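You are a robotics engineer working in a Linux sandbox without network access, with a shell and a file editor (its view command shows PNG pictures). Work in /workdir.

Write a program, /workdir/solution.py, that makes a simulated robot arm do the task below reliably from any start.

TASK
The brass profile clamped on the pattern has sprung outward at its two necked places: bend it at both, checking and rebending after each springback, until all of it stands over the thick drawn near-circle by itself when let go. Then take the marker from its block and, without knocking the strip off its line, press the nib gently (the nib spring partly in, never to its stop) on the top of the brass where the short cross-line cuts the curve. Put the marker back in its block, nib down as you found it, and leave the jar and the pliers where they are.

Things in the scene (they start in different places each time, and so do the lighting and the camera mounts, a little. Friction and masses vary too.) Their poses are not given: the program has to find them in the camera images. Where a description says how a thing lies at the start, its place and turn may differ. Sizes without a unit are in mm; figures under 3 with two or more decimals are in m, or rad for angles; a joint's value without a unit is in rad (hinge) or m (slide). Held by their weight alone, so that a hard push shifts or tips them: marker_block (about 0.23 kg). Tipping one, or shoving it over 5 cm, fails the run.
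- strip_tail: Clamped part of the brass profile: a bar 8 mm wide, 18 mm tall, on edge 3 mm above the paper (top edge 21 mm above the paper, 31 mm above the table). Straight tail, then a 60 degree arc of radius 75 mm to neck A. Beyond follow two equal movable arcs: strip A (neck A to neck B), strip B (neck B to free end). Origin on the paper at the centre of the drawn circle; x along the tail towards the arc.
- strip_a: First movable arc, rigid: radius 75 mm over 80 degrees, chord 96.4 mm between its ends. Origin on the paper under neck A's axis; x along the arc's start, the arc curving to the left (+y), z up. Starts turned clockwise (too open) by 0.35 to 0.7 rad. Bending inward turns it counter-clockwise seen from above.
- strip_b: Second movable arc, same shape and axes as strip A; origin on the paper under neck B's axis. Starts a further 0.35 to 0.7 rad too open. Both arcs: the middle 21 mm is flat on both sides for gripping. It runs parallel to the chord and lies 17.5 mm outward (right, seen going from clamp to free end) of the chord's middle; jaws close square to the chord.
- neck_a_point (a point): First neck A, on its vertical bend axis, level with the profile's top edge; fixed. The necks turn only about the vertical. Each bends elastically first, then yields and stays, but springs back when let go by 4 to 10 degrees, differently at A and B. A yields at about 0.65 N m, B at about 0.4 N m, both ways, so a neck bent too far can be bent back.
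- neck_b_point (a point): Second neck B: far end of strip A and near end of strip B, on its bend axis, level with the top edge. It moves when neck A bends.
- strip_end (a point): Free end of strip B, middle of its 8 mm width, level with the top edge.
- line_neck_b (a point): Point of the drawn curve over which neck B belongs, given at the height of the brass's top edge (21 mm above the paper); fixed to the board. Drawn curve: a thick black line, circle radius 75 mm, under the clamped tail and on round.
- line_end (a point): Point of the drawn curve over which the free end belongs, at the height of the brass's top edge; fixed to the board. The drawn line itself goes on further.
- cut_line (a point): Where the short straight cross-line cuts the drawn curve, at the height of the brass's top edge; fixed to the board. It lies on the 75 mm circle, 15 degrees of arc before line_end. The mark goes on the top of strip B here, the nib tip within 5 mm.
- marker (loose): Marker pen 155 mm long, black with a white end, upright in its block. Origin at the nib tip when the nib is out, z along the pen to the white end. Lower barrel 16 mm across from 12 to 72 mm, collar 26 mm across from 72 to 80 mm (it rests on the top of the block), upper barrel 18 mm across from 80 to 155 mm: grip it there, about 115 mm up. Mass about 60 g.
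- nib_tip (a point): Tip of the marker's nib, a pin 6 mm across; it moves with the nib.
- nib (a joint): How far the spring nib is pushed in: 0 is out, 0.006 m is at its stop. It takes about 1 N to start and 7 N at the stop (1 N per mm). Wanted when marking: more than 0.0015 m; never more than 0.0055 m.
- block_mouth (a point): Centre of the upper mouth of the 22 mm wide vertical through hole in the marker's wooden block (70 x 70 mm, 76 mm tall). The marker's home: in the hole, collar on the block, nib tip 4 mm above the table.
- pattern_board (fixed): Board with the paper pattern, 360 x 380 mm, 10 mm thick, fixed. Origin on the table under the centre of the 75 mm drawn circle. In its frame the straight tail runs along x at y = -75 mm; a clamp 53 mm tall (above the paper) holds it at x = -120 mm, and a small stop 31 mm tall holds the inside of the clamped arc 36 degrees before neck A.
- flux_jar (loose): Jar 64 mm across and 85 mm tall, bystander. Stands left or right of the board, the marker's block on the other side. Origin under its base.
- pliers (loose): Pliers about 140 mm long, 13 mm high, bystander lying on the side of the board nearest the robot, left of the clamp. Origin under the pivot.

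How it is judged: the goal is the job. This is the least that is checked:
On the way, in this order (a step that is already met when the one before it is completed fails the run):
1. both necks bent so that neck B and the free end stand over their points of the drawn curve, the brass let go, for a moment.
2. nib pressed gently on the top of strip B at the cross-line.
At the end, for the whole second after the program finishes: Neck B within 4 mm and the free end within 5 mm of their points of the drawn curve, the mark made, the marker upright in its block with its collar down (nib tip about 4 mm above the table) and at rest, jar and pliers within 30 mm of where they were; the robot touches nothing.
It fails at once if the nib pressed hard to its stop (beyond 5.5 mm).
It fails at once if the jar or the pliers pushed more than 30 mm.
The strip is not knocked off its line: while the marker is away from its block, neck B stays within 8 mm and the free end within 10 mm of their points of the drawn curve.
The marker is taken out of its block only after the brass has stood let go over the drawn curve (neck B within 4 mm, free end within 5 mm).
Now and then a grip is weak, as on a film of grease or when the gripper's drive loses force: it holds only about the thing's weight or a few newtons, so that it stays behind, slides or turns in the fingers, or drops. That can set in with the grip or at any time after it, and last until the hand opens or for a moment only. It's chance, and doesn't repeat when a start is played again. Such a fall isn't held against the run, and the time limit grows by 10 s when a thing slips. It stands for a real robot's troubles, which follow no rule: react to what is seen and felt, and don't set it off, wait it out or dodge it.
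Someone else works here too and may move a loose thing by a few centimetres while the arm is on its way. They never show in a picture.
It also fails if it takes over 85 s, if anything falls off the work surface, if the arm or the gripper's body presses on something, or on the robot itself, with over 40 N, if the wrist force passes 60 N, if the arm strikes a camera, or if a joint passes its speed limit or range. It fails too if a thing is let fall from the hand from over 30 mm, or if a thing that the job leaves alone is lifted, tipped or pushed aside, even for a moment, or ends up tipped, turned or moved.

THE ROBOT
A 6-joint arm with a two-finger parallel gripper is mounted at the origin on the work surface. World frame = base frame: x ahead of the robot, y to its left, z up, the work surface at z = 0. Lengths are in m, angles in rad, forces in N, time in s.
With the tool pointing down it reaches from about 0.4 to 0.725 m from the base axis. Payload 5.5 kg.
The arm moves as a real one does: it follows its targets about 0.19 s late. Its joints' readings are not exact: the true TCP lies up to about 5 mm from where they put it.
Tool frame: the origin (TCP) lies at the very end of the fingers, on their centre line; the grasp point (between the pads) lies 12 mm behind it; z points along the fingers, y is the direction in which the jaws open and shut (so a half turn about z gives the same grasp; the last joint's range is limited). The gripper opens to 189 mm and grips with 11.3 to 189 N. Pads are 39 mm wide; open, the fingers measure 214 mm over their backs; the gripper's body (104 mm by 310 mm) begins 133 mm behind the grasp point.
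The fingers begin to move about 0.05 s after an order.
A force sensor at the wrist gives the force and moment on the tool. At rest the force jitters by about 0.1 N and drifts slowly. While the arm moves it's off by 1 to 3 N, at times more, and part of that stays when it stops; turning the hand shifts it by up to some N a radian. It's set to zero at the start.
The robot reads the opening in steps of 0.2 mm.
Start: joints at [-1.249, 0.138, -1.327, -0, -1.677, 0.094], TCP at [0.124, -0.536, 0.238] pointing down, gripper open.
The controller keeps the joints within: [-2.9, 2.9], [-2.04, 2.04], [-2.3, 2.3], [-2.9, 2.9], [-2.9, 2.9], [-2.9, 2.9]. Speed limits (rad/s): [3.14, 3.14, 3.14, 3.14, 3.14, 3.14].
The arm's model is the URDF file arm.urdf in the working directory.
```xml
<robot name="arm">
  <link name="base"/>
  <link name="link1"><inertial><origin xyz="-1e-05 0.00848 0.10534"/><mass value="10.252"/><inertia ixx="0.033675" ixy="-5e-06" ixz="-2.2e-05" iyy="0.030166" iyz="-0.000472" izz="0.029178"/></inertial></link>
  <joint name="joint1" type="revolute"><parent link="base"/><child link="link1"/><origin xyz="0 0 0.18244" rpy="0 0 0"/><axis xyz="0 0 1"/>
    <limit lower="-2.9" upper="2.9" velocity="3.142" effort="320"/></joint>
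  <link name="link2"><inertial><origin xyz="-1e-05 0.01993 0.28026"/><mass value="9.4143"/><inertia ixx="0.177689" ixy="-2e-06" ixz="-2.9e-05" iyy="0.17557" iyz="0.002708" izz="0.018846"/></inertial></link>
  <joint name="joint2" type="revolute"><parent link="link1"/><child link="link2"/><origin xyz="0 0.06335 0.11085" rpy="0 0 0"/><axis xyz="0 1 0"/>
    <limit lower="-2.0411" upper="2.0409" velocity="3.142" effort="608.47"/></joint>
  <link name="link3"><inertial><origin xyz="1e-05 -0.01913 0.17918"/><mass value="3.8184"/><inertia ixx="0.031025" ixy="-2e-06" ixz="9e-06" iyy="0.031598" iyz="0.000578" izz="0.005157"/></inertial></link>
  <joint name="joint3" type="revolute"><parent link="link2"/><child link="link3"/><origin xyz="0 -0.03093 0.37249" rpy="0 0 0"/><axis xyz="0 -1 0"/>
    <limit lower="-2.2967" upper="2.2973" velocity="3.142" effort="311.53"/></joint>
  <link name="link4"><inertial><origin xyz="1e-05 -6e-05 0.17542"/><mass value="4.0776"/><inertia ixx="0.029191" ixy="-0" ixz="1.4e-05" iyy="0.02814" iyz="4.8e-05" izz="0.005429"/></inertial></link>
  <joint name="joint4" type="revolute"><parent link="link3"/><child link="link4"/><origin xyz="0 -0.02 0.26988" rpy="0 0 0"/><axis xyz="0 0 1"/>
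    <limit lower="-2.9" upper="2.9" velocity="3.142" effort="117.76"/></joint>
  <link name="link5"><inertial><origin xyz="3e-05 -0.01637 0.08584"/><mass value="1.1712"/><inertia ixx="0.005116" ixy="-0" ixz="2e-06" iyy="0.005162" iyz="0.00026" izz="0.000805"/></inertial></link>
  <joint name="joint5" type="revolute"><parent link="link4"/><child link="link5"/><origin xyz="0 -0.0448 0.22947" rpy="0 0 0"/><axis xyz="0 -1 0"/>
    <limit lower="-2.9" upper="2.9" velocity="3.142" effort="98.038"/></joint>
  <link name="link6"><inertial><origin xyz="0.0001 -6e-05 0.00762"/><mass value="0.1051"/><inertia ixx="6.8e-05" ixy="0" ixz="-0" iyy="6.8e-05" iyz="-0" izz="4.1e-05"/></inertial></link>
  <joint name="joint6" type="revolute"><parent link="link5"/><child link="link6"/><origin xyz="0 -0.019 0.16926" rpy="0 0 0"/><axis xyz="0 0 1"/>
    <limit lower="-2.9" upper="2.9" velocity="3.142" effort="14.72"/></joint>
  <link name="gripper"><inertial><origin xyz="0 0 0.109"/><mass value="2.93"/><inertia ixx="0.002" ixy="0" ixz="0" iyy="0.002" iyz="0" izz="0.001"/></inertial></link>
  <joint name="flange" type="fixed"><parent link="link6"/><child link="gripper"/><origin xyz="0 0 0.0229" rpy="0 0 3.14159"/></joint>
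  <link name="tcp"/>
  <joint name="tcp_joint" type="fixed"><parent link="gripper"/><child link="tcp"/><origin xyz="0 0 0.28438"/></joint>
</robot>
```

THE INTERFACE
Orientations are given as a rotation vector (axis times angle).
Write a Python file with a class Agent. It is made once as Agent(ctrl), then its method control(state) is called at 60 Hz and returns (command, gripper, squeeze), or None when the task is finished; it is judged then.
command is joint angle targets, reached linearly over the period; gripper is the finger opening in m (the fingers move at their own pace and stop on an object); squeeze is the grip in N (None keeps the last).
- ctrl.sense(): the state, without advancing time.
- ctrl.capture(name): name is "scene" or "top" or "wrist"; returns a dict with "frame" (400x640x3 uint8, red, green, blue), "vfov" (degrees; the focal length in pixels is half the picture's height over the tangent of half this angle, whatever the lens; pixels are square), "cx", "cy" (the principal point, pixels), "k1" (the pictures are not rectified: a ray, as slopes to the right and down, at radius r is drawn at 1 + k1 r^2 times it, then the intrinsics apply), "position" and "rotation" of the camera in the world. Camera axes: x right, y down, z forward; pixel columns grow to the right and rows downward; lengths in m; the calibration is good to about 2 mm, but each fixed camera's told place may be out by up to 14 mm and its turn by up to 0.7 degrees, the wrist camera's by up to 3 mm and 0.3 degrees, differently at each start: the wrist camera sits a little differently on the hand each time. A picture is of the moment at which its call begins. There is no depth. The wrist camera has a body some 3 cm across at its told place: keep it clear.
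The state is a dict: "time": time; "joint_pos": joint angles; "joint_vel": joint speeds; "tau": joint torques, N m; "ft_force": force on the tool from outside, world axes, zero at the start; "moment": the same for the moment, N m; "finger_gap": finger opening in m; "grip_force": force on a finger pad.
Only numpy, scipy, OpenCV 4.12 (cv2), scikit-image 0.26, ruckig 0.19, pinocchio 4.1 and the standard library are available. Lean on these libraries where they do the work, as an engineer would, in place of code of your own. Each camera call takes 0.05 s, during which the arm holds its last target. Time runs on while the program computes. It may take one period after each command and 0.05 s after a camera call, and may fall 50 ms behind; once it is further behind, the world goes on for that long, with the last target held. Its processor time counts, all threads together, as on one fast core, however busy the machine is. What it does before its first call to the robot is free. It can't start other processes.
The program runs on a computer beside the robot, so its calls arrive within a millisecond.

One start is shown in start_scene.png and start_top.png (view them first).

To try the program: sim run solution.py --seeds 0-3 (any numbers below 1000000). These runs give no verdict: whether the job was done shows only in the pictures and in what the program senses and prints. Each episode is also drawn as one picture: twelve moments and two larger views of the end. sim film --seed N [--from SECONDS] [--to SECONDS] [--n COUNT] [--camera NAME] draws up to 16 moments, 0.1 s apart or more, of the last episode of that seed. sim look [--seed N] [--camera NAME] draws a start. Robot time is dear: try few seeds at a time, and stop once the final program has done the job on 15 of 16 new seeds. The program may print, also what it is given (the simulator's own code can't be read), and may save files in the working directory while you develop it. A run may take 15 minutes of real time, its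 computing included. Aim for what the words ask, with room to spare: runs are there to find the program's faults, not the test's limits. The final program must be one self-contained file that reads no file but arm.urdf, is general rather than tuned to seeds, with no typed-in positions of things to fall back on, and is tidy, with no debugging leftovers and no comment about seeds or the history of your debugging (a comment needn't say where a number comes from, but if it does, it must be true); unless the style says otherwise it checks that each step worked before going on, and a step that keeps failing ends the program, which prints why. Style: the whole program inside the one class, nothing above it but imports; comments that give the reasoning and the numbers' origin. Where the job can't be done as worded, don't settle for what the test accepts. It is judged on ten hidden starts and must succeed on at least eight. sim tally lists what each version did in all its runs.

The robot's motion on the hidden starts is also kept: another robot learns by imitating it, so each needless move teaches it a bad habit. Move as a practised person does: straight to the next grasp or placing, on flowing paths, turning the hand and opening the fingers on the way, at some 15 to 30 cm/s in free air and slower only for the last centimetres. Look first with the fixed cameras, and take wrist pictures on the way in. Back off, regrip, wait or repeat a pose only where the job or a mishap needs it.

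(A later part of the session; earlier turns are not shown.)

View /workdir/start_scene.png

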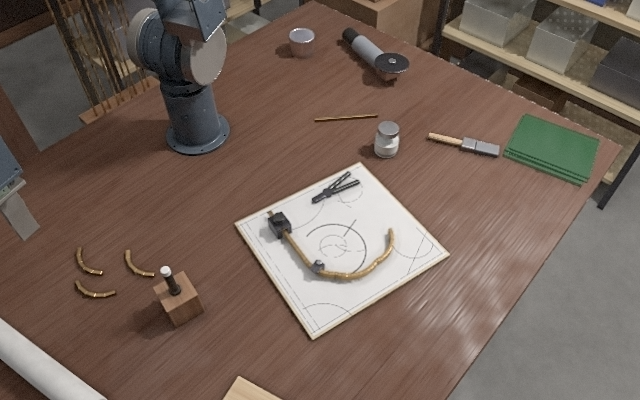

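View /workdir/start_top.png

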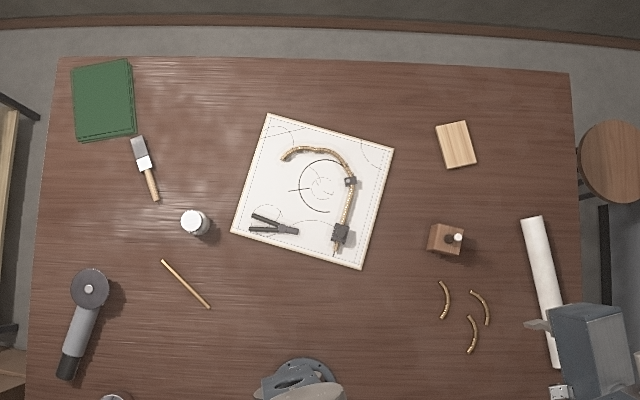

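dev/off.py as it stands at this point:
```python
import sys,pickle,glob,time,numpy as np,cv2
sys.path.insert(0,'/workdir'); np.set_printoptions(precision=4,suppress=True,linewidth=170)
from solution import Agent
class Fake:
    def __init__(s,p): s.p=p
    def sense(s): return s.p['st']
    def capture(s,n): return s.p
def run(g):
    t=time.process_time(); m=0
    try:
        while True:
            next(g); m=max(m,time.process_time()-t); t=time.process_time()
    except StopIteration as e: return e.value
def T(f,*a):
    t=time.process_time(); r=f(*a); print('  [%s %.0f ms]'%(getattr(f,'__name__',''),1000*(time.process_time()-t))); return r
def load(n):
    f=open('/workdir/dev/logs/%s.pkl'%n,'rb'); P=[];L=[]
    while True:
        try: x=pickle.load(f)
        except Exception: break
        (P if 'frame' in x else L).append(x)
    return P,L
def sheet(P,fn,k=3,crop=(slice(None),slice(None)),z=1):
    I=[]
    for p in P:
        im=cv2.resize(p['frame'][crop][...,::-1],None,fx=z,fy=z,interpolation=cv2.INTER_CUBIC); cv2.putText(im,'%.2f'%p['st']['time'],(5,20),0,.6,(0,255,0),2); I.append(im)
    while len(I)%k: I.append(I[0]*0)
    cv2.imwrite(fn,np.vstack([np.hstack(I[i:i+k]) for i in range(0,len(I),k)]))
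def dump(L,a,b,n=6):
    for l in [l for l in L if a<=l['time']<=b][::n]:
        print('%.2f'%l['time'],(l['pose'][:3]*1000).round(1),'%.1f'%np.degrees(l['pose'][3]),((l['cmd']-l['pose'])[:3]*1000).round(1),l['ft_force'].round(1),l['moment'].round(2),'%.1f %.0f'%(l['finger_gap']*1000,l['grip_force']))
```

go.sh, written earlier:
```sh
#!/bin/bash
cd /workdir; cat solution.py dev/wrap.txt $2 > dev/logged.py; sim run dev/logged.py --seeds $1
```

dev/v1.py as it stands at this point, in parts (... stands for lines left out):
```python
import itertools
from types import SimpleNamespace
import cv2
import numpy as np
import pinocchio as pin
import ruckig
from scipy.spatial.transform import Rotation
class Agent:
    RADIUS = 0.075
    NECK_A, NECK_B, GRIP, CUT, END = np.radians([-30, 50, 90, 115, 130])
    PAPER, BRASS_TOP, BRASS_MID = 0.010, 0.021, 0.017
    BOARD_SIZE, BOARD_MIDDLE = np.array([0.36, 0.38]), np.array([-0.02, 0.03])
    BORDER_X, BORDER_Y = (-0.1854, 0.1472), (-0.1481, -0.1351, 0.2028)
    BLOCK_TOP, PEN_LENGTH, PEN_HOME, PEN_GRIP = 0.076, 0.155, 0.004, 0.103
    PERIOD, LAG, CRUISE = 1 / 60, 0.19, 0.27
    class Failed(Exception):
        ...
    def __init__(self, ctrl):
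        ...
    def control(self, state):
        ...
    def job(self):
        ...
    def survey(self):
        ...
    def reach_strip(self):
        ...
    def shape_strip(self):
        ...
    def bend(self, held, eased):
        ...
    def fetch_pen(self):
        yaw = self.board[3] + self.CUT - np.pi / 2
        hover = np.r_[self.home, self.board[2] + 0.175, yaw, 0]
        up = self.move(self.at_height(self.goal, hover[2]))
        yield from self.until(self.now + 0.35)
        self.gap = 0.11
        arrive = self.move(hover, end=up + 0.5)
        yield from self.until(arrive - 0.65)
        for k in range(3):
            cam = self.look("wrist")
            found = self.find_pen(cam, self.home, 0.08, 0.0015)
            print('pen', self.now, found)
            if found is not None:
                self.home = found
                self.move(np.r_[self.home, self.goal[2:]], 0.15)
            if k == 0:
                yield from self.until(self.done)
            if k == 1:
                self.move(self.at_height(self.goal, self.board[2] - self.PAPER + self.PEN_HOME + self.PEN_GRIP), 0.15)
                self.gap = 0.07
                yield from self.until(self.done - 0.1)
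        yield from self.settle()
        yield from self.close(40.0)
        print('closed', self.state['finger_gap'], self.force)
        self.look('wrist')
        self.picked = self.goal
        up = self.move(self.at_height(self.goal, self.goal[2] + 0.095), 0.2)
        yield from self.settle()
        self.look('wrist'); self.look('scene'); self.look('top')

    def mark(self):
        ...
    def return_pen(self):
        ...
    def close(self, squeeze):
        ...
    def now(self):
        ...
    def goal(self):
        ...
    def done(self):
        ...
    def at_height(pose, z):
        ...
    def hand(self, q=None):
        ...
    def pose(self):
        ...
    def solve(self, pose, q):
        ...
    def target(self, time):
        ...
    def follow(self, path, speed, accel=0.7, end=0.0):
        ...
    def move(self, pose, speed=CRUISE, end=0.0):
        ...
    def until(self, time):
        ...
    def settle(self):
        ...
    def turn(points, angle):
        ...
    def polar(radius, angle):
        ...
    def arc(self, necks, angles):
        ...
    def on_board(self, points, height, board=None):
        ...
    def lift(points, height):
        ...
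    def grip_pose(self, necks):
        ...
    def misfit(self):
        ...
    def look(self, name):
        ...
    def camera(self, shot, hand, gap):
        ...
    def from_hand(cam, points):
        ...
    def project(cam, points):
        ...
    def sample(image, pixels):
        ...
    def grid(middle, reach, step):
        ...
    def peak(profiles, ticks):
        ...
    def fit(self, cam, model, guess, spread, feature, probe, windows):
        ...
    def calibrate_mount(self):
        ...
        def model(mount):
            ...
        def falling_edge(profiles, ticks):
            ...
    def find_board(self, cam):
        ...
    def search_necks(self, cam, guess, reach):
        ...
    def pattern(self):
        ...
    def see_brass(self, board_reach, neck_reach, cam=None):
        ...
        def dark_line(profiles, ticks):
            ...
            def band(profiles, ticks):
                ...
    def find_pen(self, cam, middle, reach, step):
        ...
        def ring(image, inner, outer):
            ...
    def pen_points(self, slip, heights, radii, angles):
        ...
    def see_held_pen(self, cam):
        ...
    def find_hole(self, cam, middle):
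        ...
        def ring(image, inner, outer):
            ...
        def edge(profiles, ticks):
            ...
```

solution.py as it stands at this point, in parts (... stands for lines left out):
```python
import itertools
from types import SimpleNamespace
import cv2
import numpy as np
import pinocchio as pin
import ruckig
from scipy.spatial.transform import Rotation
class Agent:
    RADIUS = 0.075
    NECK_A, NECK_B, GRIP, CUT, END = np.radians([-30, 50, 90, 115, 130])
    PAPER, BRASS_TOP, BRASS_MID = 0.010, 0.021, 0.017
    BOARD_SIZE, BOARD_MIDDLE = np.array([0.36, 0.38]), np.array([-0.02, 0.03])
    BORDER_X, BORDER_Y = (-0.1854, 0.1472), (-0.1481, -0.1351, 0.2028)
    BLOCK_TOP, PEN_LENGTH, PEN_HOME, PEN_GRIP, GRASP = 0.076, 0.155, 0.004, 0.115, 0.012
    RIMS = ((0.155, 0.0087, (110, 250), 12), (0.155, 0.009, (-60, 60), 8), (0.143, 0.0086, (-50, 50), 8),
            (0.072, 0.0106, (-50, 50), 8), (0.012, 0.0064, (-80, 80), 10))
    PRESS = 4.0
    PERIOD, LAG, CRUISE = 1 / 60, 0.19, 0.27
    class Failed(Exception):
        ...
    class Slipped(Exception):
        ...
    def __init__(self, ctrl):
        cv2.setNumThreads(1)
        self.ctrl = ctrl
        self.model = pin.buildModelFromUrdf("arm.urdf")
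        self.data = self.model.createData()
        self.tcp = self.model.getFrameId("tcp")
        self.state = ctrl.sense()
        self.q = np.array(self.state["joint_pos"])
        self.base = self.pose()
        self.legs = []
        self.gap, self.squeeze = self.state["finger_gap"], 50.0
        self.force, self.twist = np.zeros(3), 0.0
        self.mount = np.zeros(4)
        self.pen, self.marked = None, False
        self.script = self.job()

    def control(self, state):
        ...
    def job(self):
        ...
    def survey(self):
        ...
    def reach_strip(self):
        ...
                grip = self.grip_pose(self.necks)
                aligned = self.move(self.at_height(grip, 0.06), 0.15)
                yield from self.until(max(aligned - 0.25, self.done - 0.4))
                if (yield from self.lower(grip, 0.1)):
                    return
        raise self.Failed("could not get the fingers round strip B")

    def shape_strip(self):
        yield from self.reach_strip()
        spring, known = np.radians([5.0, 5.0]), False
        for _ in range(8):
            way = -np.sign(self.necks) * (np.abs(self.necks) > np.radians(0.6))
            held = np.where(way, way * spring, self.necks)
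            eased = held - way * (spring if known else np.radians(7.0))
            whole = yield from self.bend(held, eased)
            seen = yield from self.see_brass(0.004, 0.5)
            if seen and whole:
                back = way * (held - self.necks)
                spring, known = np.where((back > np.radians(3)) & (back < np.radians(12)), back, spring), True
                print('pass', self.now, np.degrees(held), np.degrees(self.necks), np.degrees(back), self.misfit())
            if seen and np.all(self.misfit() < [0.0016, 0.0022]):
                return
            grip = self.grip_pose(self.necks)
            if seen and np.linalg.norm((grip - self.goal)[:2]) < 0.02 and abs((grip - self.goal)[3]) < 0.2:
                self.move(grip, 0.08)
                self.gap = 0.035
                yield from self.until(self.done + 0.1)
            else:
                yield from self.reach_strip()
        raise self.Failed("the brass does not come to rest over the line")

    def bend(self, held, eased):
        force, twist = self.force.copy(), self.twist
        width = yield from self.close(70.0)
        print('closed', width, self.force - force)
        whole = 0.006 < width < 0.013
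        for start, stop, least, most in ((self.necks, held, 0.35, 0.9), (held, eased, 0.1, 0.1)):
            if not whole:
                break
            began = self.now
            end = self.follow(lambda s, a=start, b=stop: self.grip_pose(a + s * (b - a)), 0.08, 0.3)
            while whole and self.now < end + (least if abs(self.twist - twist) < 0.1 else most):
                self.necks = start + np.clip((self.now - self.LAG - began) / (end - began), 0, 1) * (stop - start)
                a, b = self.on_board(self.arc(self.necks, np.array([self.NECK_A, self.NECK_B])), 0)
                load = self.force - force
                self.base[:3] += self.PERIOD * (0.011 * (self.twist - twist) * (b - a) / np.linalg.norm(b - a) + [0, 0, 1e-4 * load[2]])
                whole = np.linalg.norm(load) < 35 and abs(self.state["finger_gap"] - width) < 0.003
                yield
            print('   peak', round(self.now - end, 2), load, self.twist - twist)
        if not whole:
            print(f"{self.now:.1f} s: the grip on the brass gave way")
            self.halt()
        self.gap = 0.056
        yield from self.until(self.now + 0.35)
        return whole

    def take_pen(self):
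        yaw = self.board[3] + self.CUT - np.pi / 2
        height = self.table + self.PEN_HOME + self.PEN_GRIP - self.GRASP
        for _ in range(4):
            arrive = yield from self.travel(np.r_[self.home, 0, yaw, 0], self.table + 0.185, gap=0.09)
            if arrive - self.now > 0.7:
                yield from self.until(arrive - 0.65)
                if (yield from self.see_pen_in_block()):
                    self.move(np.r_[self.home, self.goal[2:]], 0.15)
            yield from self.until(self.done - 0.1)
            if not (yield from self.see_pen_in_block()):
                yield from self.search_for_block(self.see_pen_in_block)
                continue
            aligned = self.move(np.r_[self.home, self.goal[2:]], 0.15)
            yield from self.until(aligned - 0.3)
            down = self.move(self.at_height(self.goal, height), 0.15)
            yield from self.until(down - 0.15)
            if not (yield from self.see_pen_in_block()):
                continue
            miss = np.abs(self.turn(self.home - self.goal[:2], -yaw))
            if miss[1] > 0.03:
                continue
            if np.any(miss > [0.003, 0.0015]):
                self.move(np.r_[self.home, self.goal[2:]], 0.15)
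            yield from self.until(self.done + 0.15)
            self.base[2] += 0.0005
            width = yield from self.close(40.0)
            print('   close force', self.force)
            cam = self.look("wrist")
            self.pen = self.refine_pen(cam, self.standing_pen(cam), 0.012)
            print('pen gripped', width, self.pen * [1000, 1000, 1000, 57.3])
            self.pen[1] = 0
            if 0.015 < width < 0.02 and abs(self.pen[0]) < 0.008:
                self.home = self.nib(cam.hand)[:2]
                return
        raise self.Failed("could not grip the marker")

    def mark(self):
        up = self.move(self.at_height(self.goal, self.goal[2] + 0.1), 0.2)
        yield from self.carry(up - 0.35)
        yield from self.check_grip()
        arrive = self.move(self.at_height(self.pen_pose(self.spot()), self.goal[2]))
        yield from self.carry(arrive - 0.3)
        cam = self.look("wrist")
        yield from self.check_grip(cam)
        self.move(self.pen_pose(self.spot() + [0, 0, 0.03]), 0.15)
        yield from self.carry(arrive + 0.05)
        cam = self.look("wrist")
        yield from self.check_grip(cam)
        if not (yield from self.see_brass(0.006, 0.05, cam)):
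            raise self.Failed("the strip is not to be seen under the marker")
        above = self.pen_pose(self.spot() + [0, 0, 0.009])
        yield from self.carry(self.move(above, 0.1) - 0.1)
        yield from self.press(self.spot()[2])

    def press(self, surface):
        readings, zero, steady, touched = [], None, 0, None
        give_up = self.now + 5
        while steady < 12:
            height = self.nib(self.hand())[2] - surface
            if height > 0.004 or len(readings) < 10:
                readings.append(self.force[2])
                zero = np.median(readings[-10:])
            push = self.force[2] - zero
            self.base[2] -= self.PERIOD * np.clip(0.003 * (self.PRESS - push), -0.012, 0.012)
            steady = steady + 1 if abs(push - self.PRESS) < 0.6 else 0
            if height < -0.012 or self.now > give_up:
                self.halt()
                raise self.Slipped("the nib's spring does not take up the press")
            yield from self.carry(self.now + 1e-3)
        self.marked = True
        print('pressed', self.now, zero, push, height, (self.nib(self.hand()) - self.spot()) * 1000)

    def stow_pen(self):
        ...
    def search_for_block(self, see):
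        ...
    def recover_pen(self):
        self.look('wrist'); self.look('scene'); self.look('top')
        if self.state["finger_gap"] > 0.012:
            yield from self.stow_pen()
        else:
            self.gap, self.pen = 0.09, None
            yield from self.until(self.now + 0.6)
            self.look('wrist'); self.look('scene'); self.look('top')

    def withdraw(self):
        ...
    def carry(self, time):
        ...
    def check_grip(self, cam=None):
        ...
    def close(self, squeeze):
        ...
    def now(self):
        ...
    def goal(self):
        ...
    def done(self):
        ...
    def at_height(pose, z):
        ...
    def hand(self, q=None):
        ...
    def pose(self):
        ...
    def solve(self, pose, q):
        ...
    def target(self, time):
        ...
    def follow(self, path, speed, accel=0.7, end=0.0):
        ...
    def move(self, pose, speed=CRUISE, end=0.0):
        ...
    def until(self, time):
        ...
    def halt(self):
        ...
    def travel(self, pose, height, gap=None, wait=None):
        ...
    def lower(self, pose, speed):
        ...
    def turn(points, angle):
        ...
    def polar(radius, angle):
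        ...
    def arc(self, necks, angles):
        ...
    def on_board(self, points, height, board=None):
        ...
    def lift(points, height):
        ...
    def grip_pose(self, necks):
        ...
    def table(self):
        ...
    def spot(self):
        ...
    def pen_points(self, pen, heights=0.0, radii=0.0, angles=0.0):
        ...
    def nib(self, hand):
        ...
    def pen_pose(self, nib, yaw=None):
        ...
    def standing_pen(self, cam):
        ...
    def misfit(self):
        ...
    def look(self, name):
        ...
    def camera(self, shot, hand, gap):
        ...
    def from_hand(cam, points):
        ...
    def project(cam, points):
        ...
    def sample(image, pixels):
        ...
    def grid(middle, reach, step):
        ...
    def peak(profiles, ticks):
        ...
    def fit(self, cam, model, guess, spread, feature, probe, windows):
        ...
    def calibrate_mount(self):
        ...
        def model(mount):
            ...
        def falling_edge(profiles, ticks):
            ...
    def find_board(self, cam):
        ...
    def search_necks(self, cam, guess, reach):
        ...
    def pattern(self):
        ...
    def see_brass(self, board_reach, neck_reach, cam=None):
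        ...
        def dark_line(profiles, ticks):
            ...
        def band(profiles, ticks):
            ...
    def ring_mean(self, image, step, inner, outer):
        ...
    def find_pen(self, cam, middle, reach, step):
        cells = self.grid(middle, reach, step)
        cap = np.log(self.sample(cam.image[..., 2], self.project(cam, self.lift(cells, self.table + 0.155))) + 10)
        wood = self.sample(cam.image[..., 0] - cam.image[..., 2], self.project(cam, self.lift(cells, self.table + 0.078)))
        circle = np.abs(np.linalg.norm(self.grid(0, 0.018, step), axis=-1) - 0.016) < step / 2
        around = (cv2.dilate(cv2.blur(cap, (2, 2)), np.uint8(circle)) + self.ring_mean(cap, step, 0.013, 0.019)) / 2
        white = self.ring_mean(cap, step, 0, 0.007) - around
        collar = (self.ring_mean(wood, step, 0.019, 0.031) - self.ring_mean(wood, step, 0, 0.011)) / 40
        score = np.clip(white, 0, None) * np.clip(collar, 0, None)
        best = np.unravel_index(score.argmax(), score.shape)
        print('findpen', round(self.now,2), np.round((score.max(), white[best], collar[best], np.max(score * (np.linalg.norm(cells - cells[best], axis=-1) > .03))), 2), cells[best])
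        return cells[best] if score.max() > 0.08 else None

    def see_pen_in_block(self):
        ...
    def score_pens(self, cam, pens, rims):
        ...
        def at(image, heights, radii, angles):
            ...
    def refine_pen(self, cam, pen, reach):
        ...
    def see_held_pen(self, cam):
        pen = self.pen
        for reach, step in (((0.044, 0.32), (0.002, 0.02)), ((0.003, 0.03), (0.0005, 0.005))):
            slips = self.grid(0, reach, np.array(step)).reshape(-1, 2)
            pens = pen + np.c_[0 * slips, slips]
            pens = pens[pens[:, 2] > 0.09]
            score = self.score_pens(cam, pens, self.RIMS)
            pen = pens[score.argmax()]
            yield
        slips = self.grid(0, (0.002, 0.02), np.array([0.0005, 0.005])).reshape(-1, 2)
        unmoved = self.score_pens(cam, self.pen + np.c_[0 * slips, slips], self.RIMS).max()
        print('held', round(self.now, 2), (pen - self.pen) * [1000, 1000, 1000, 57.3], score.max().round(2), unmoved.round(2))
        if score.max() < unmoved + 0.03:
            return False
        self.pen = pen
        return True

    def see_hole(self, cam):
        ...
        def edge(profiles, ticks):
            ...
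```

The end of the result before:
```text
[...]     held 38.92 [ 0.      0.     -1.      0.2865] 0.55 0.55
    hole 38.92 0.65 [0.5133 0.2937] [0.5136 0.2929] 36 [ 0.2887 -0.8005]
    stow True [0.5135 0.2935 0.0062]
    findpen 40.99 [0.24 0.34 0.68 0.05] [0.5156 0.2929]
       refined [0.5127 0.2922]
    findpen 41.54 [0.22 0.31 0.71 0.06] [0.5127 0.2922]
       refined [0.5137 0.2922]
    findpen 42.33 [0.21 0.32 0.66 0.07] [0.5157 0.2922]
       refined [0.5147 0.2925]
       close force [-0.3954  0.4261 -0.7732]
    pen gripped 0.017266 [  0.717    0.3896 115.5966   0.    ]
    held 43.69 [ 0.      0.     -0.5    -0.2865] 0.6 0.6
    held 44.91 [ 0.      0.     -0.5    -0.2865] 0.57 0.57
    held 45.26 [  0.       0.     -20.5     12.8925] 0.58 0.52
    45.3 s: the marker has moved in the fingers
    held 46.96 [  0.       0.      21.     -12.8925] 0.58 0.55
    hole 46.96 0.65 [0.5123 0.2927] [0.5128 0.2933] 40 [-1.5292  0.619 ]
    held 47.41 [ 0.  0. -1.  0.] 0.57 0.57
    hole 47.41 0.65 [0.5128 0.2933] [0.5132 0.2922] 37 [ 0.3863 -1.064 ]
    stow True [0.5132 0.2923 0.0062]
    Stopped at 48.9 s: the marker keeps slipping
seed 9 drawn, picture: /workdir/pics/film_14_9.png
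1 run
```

```bash
cd /workdir; python - <<'E'
import sys; sys.path.insert(0,'dev')
from off import *
P,L=load('3590')
W=[p for p in P if p['name']=='wrist' and 15<p['st']['time']<22]
sheet(W,'pics/a.png',5,(slice(170,295),slice(270,345)),5)
E
```

View /workdir/pics/a.png

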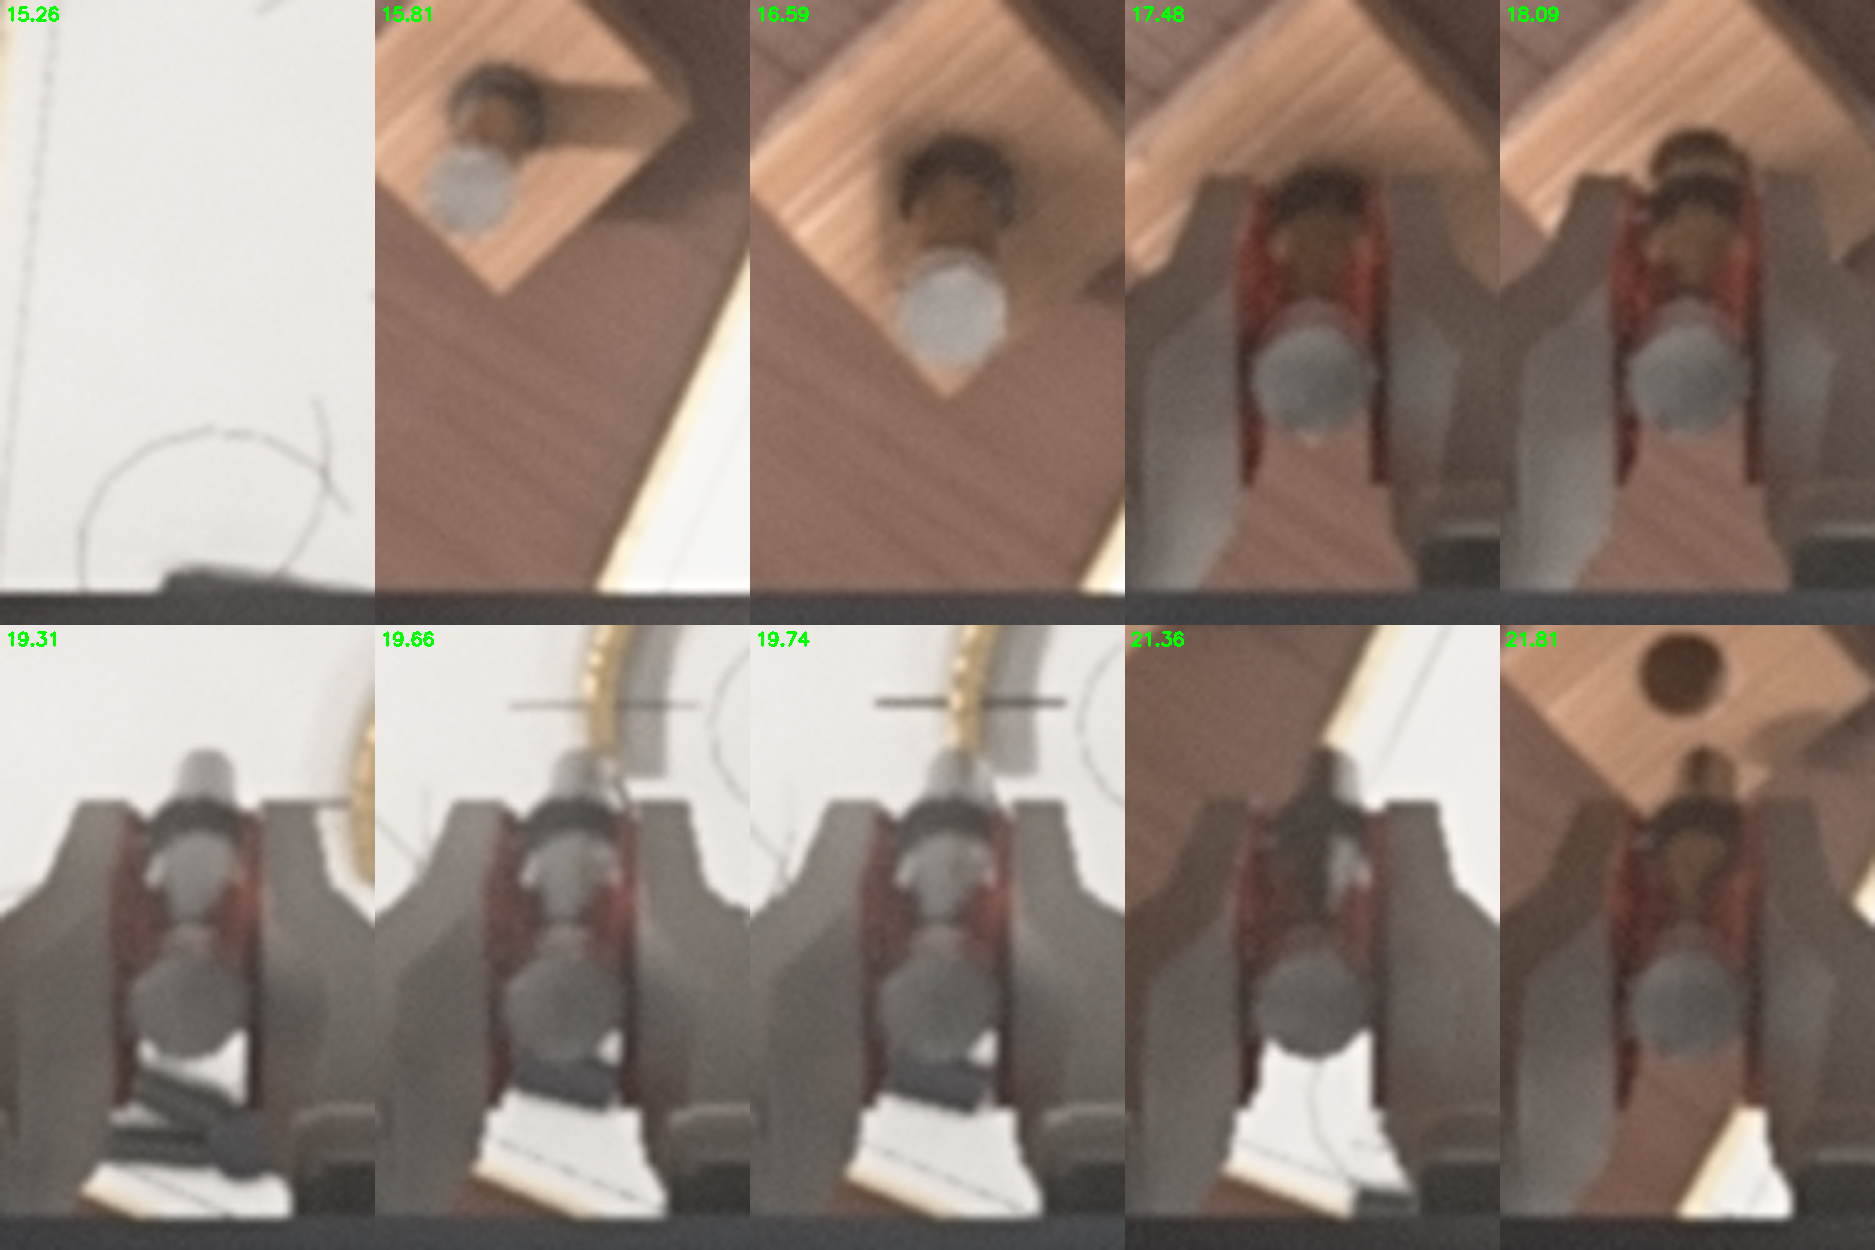

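```bash
cd /workdir; python - <<'E'
s=open('solution.py').read()
i=s.index("    def shape_strip("); j=s.index("    def take_pen(")
s=s[:i]+'''    def shape_strip(self):
        yield from self.reach_strip()
        held, way = np.full(2, np.radians(4.5)), np.ones(2)
        spring = np.radians([5.5, 7.0])
        for _ in range(8):
            whole = yield from self.bend(held, held - way * spring)
            seen = yield from self.see_brass(0.004, 0.5)
            if seen and np.all(self.misfit() < [0.0016, 0.0022]):
                print('pass', self.now, np.degrees(held), np.degrees(self.necks), self.misfit())
                return
            if seen:
                back = way * (held - self.necks)
                print('pass', self.now, np.degrees(held), np.degrees(self.necks), np.degrees(back), self.misfit())
                sound = whole & (back > np.radians(3)) & (back < np.radians(11.5))
                spring = np.where(sound, back, spring)
                share = np.abs(self.necks) * [1.5, 1.0]
                wrong = (share > np.radians(0.75)) | (share == share.max())
                wanted = np.where(wrong, -np.sign(self.necks), way)
                reverse = wanted * (spring - np.radians(1))
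                held, way = np.where(wanted != way, reverse, np.where(wrong & sound, way * spring, held)), wanted
            grip = self.grip_pose(self.necks)
            if seen and np.linalg.norm((grip - self.goal)[:2]) < 0.02 and abs((grip - self.goal)[3]) < 0.2:
                self.gap = 0.035
                yield from self.until(self.move(grip, 0.08) + 0.1)
            else:
                yield from self.reach_strip()
        raise self.Failed("the brass does not come to rest over the line")

    def bend(self, held, eased):
        force, twist = self.force.copy(), self.twist
        width = yield from self.close(70.0)
        print('closed', width, self.force - force)
        whole = 0.006 < width < 0.013
        start, began = self.necks, self.now
        end = self.follow(lambda s: self.grip_pose(start + s * (held - start)), 0.09, 0.3)
        while whole and self.now < end + (0.35 if abs(self.twist - twist) < 0.1 else 0.9):
            self.necks = start + np.clip((self.now - self.LAG - began) / (end - began), 0, 1) * (held - start)
            a, b = self.on_board(self.arc(self.necks, np.array([self.NECK_A, self.NECK_B])), 0)
            load = self.force - force
            self.base[:3] += self.PERIOD * (0.011 * (self.twist - twist) * (b - a) / np.linalg.norm(b - a) + [0, 0, 1e-4 * load[2]])
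            whole = np.linalg.norm(load) < 35 and abs(self.state["finger_gap"] - width) < 0.003
            yield
        if whole:
            print('   peak', round(self.now - end, 2), load, self.twist - twist)
            self.necks = eased
            yield from self.until(self.move(self.grip_pose(eased), 0.09) + 0.1)
            print('   eased', self.force - force, self.twist - twist)
        else:
            print(f"{self.now:.1f} s: the grip on the brass gave way")
            self.halt()
        self.gap = 0.056
        yield from self.until(self.now + 0.35)
        return whole

'''+s[j:]
s=s.replace('''        for reach, step in (((0.044, 0.32), (0.002, 0.02)), ((0.003, 0.03), (0.0005, 0.005))):''','''        for reach, step in (((0.044, 0.26), (0.002, 0.02)), ((0.003, 0.03), (0.0005, 0.005))):''')
s=s.replace('''            pens = pens[pens[:, 2] > 0.09]
            score = self.score_pens(cam, pens, self.RIMS)
''','''            pens = pens[pens[:, 2] > self.pen[2] - self.pushed - 0.003]
            score = self.score_pens(cam, pens, self.RIMS) - 0.2 * np.abs(pens[:, 3] - self.pen[3])
''').replace("self.pen, self.marked = None, False","self.pen, self.pushed, self.marked = None, 0.0, False")
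s=s.replace('''            push = self.force[2] - zero
''','''            push = self.force[2] - zero
            self.pushed = max(0.0, -height - 0.005)
''').replace("            self.pen[1] = 0\n","            self.pen[1], self.pushed = 0.0, 0.0\n")
s=s.replace('''cap = np.log(self.sample(cam.image[..., 2], self.project(cam, self.lift(cells, self.table + 0.155))) + 10)''','''cap = self.sample(cam.image, self.project(cam, self.lift(cells, self.table + 0.155)))
        cap = np.log(np.maximum(1.7 * cap[..., 2] - 0.7 * cap[..., 0], 0) + 25)''')
s=s.replace('''        up = self.move(self.at_height(self.goal, self.goal[2] + 0.1), 0.2)
''','''        self.base[:2] *= 1 + 0.0015 / np.linalg.norm(self.base[:2])
        up = self.move(self.at_height(self.goal, self.goal[2] + 0.1), 0.2)
''')
s=s.replace('''            yield from self.until(self.now + 0.6)
            self.look('wrist'); self.look('scene'); self.look('top')
''','''            for k in range(3):
                yield from self.until(self.now + 0.7)
                self.look('wrist'); self.look('scene'); self.look('top')
            raise self.Failed('dropped')
''')
open('solution.py','w').write(s)
E
cat > dev/h_drop.txt <<'E'
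    PLAN={'3590':(9,0,6.0),'1406':(1.5,.4,4),'4547':(1.35,.4,4),'9040':(2.2,.4,4),'2377':(5.2,.4,4),'0201':(.45,.4,4)}
    t_g=None
    def hook(s,r,st):
        if r is None: return r
        when,dur,s.PRESS=s.PLAN[s.ctrl.f.name[-8:-4]]
        if s.t_g is None and s.pen is not None: s.t_g=s.now
        if s.t_g is not None and when<s.now-s.t_g<when+dur: return r[0],.0185,r[2]
        return r
E
dev/go.sh 9 dev/h_drop.txt | grep -v -e findpen -e refined; for s in 0 3 5 6; do dev/go.sh $s dev/h_drop.txt | grep -v -e findpen -e refined -e closed -e ' see '; done
```

```text
seed 9: ran (33.26 s, 0.16 s of it while the program computed)
  peaks (forces smoothed over 0.04 s; joint_speed as a share of its limit): {'wrist_N': 30.52, 'joint_speed': 0.35}
  printed:
    LOG 3590
    survey [ 0.5836 -0.0094  0.01    0.2     0.      0.    ] [-0.565 -0.725] [0.5356 0.2996] [-0.9095 -1.755   0.5518  0.3653]
    see 3.94 [562.6 -13.2  10.1] [11.76 -0.08  0.11] 209 [-34.61 -38.43] 35 36
    closed 0.009312 [1.0089 2.9977 1.2619]
       peak 0.36 [-0.8151  6.9945  5.4268] -0.06077406667737084
       eased [ 2.7844  3.4968 10.3631] 0.14297382633512104
    see 8.59 [562.6 -13.6  10. ] [11.76  0.01  0.06] 93 [-0.43 -4.22] 35 23
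    pass 8.5917 [4.5 4.5] [-0.4306 -4.2189] [4.9306 8.7189] [0.0007 0.008 ]
    closed 0.009506 [-0.9344  2.268   0.6687]
       peak 0.42 [-4.3517  9.0413 -3.9173] 0.09776049956389082
       eased [ 1.5229  2.8103 -1.7764] 0.21103916752403817
    see 11.24 [562.4 -13.3  10.1] [11.72 -0.04  0.05] 93 [-0.3   2.33] 35 24
    pass 11.2417 [4.5    8.7189] [-0.3     2.3344] [4.8    6.3845] [0.0005 0.0034]
    closed 0.009506 [ 2.5925 -6.5027 -1.2845]
       peak 0.66 [11.5091 -5.2752 -5.8521] 0.09827091742011554
       eased [ 4.6451 -0.9882 -0.8362] 0.12684043136572765
    see 13.88 [562.4 -13.3  10.1] [11.73 -0.04  0.04] 95 [-0.23  2.3 ] 35 23
    pass 13.875 [ 4.5    -5.3845] [-0.2265  2.3018] [4.7265 7.6863] [0.0004 0.0035]
    closed 0.009506 [-2.2346  6.3576  0.9969]
       peak 0.42 [11.5408 -7.0877 -6.2134] 0.09195908766190206
       eased [ 4.6682 -3.0086 -0.6866] 0.05441167443292203
    see 16.23 [562.4 -13.3  10.1] [11.72 -0.04  0.05] 94 [-0.25  1.79] 35 21
    pass 16.225 [ 4.5    -7.6863] [-0.2457  1.7916] [4.7457 9.4779] [0.0004 0.0026]
    closed 0.009312 [-0.8719  1.9027  0.4578]
       peak 0.78 [12.1185 -7.9104 -6.6033] 0.0980287012080019
       eased [-2.0071  9.6797  0.2535] 0.5778647655601383
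    see 18.99 [562.4 -13.3  10.1] [11.73 -0.04  0.04] 95 [-0.16 -0.55] 35 22
    pass 18.9917 [ 4.5    -9.4779] [-0.1563 -0.5499] [0.0003 0.0013]
       close force [-0.6803  0.652   0.4568]
    pen gripped 0.017266 [ -0.6941   0.2969 115.2395   0.    ]
    held 23.06 [0.  0.  0.5 0. ] 0.6 0.6
    held 24.27 [0. 0. 2. 0.] 0.59 0.59
    held 24.62 [0. 0. 2. 0.] 0.53 0.53
    see 24.68 [562.5 -13.8   9.1] [11.82  0.03 -0.01] 116 [-0.46 -0.67] 35 35
    pressed 27.4083 -0.8368019274686116 5.779668475872554 -0.010857525871281387 [  0.0337  -0.1712 -10.893 ]
    held 28.98 [0.  0.  2.5 0. ] 0.58 0.58
    hole 28.98 0.7 [0.5152 0.2952] [0.5146 0.2948] 40 [-0.6231  1.6667]
    held 29.43 [0.     0.     2.     0.8595] 0.57 0.57
    hole 29.43 0.54 [0.5166 0.2948] [0.5144 0.293 ] 30 [-0.174  -1.8441]
    stow True [0.5146 0.2929 0.0051]
    done 31.9583
seed 9 drawn, picture: /workdir/pics/film_15_9.png
1 run
seed 0: ran (21.97 s, 0.07 s of it while the program computed)
  peaks (forces smoothed over 0.04 s; joint_speed as a share of its limit): {'wrist_N': 24.09, 'joint_speed': 0.33}
  printed:
    LOG 1406
    survey [ 0.5093  0.0153  0.01   -0.15    0.      0.    ] [-0.625 -0.665] [ 0.4973 -0.3057] [ 0.8158 -1.0448  0.4237  0.43  ]
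       peak 0.91 [0.6834 9.7932 3.0388] 0.12567193442640828
       eased [ 1.4011 13.0511  8.8416] 0.6066296767823692
    pass 8.9583 [4.5 4.5] [-0.4077 -3.7045] [4.9077 8.2045] [0.0007 0.0071]
       peak 0.91 [-0.3666  9.5894 -4.4941] 0.10225258937699955
       eased [ 2.4917  1.9908 -0.8503] 0.16500150130208124
    pass 12.1083 [4.5    8.2045] [-0.342   1.4183] [0.0006 0.0018]
       close force [-0.8591 -0.5033  1.6526]
    pen gripped 0.017266 [  0.7456   0.4311 115.6241   0.    ]
    held 16.59 [ 0.      0.     -0.5    -0.2865] 0.68 0.68
    18.0 s: the marker has left the fingers
    Stopped at 20.7 s: dropped
seed 0 drawn, picture: /workdir/pics/film_16_0.png
1 run
seed 3: ran (27.66 s, 0.11 s of it while the program computed)
  peaks (forces smoothed over 0.04 s; joint_speed as a share of its limit): {'wrist_N': 20.29, 'joint_speed': 0.37}
  printed:
    LOG 4547
    survey [ 0.4835 -0.013   0.01    0.05    0.      0.    ] [-0.345 -0.605] [0.4085 0.383 ] [-0.4936 -0.1325  0.501   0.0984]
       peak 0.35 [0.3147 7.3757 4.3692] -0.010634391910687001
       eased [1.9217 7.6754 9.1466] 0.40696564210282243
    pass 7.775 [4.5 4.5] [-0.4101 -3.833 ] [4.9101 8.333 ] [0.0007 0.0073]
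       peak 0.91 [-4.5379 11.2901 -3.307 ] 0.21495597722340537
       eased [ 0.3406  5.9695 -0.053 ] 0.36741476703830567
    pass 10.875 [4.5   8.333] [-0.2479  3.7413] [4.7479 4.5917] [0.0004 0.0058]
       peak 0.49 [10.3403 -5.6052 -3.2297] 0.08146953617024902
       eased [ 9.2977 -6.8612  1.9384] -0.0006849292454846759
    pass 13.3917 [ 4.5    -3.5917] [-0.3436  3.8484] [4.8436 7.4401] [0.0006 0.0058]
       peak 0.38 [ 9.4263 -8.0331 -7.3588] 0.07677843832177195
       eased [ 4.5849 -1.8308 -1.0194] 0.17729116980022694
    pass 15.7583 [ 4.5    -7.4401] [-0.2266  2.9726] [ 4.7266 10.4128] [0.0004 0.0046]
       peak 0.36 [ 12.5448 -10.2792  -4.5432] 0.07426501278054758
       eased [4.6591 1.3879 2.1924] 0.24313699948831832
    pass 18.175 [  4.5    -10.4128] [-0.3218 -1.0714] [4.8218 9.3413] [0.0005 0.0025]
       peak 0.91 [-3.7136 11.5754 -1.7071] 0.2337838382960156
       eased [1.2803 8.3955 1.9678] 0.5560460440861174
    pass 21.2917 [4.5    8.3413] [-0.2636  2.7378] [4.7636 5.6035] [0.0004 0.0041]
       peak 0.39 [ 9.0305 -4.7401 -3.4906] 0.08996804040833586
       eased [3.9755 4.6478 2.6304] 0.45470323784303474
    pass 23.7083 [ 4.5    -4.6035] [-0.2769  2.6552] [4.7769 7.2588] [0.0005 0.004 ]
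       peak 0.37 [ 8.9345 -7.638  -6.8591] 0.07647555813656476
       eased [ 6.0719 -5.4246 -0.9569] 0.039567580328707316
    pass 26.0083 [ 4.5    -7.2588] [-0.2306  2.6061] [4.7306 9.8649] [0.0004 0.004 ]
    Stopped at 26.4 s: the brass does not come to rest over the line
seed 3 drawn, picture: /workdir/pics/film_17_3.png
1 run
seed 5: ran (26.98 s, 0.15 s of it while the program computed)
  peaks (forces smoothed over 0.04 s; joint_speed as a share of its limit): {'wrist_N': 23.26, 'joint_speed': 0.35}
  printed:
    LOG 9040
    survey [ 0.5396 -0.0174  0.01   -0.2     0.      0.    ] [-0.325 -0.485] [ 0.4796 -0.4344] [-2.5859 -1.4548 -0.6126 -0.0608]
       peak 0.4 [1.9164 9.2664 4.6025] 0.09850951944736995
       eased [ 1.9114 13.0412  9.7312] 0.5928559060404957
    pass 7.7 [4.5 4.5] [-0.0617 -4.6278] [4.5617 9.1278] [0.0001 0.0079]
       peak 0.92 [-0.9205 10.8533 -2.2813] 0.15647561518061737
       eased [ 0.6713 15.7533  0.9513] 0.7796688341973164
    pass 10.8333 [4.5    9.1278] [0.0371 2.1103] [4.4629 7.0175] [0.0001 0.0036]
       peak 0.54 [  9.0064 -10.6206  -3.9539] 0.0976272429327637
       eased [  6.5308 -13.1207   0.4584] -0.22069184566027433
    pass 13.3167 [ 4.5    -6.0175] [0.0426 2.138 ] [4.4574 8.1556] [0.0001 0.0037]
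       peak 0.81 [  7.6312 -10.9034  -5.9933] 0.09914962662191532
       eased [ 2.8321  8.1598 -0.7082] 0.6123056655097232
    pass 16.0333 [ 4.5    -8.1556] [-0.0206  0.8147] [0.     0.0013]
       close force [-0.2189 -0.2254  0.8031]
    pen gripped 0.017266 [  0.3957  -0.1454 115.5858   0.    ]
    held 20.88 [ 0.      0.     -0.5    -0.2865] 0.7 0.7
    held 22.98 [ 0.     0.    42.     2.292] 0.59 0.37
    23.0 s: the marker has moved in the fingers
    Stopped at 25.7 s: dropped
seed 5 drawn, picture: /workdir/pics/film_18_5.png
1 run
seed 6: ran (24.27 s, 0.11 s of it while the program computed)
  peaks (forces smoothed over 0.04 s; joint_speed as a share of its limit): {'wrist_N': 28.05, 'joint_speed': 0.33}
  printed:
    LOG 2377
    survey [0.5235 0.035  0.01   0.05   0.     0.    ] [-0.725 -0.565] [0.4305 0.392 ] [-0.7704 -1.4198  1.6578  0.5269]
       peak 0.35 [-0.3654  7.5898  4.732 ] -0.00429836602719583
       eased [2.0312 4.0218 8.9124] 0.21763403604941703
    pass 8.5083 [4.5 4.5] [-0.2427 -4.2661] [4.7427 8.7661] [0.0004 0.0077]
       peak 0.35 [-1.7739  9.206  -3.7174] 0.08700249401304785
       eased [ 2.2643  4.7269 -0.694 ] 0.3150274669546137
    pass 11.1083 [4.5    8.7661] [-0.1353  1.2886] [0.0002 0.0019]
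       close force [-0.6058 -0.2022  0.6512]
    pen gripped 0.017266 [  0.4909   0.0301 115.6188   0.    ]
    held 15.21 [ 0.      0.     -0.5    -0.2865] 0.92 0.92
    held 16.59 [0. 0. 0. 0.] 0.9 0.9
    held 16.94 [0. 0. 0. 0.] 0.7 0.7
    pressed 19.375 -0.5973769492612938 3.6410093594783306 -0.007003863129809905 [-0.0077  0.0592 -7.0525]
    20.3 s: the marker has left the fingers
    Stopped at 23.0 s: dropped
seed 6 drawn, picture: /workdir/pics/film_19_6.png
1 run
```

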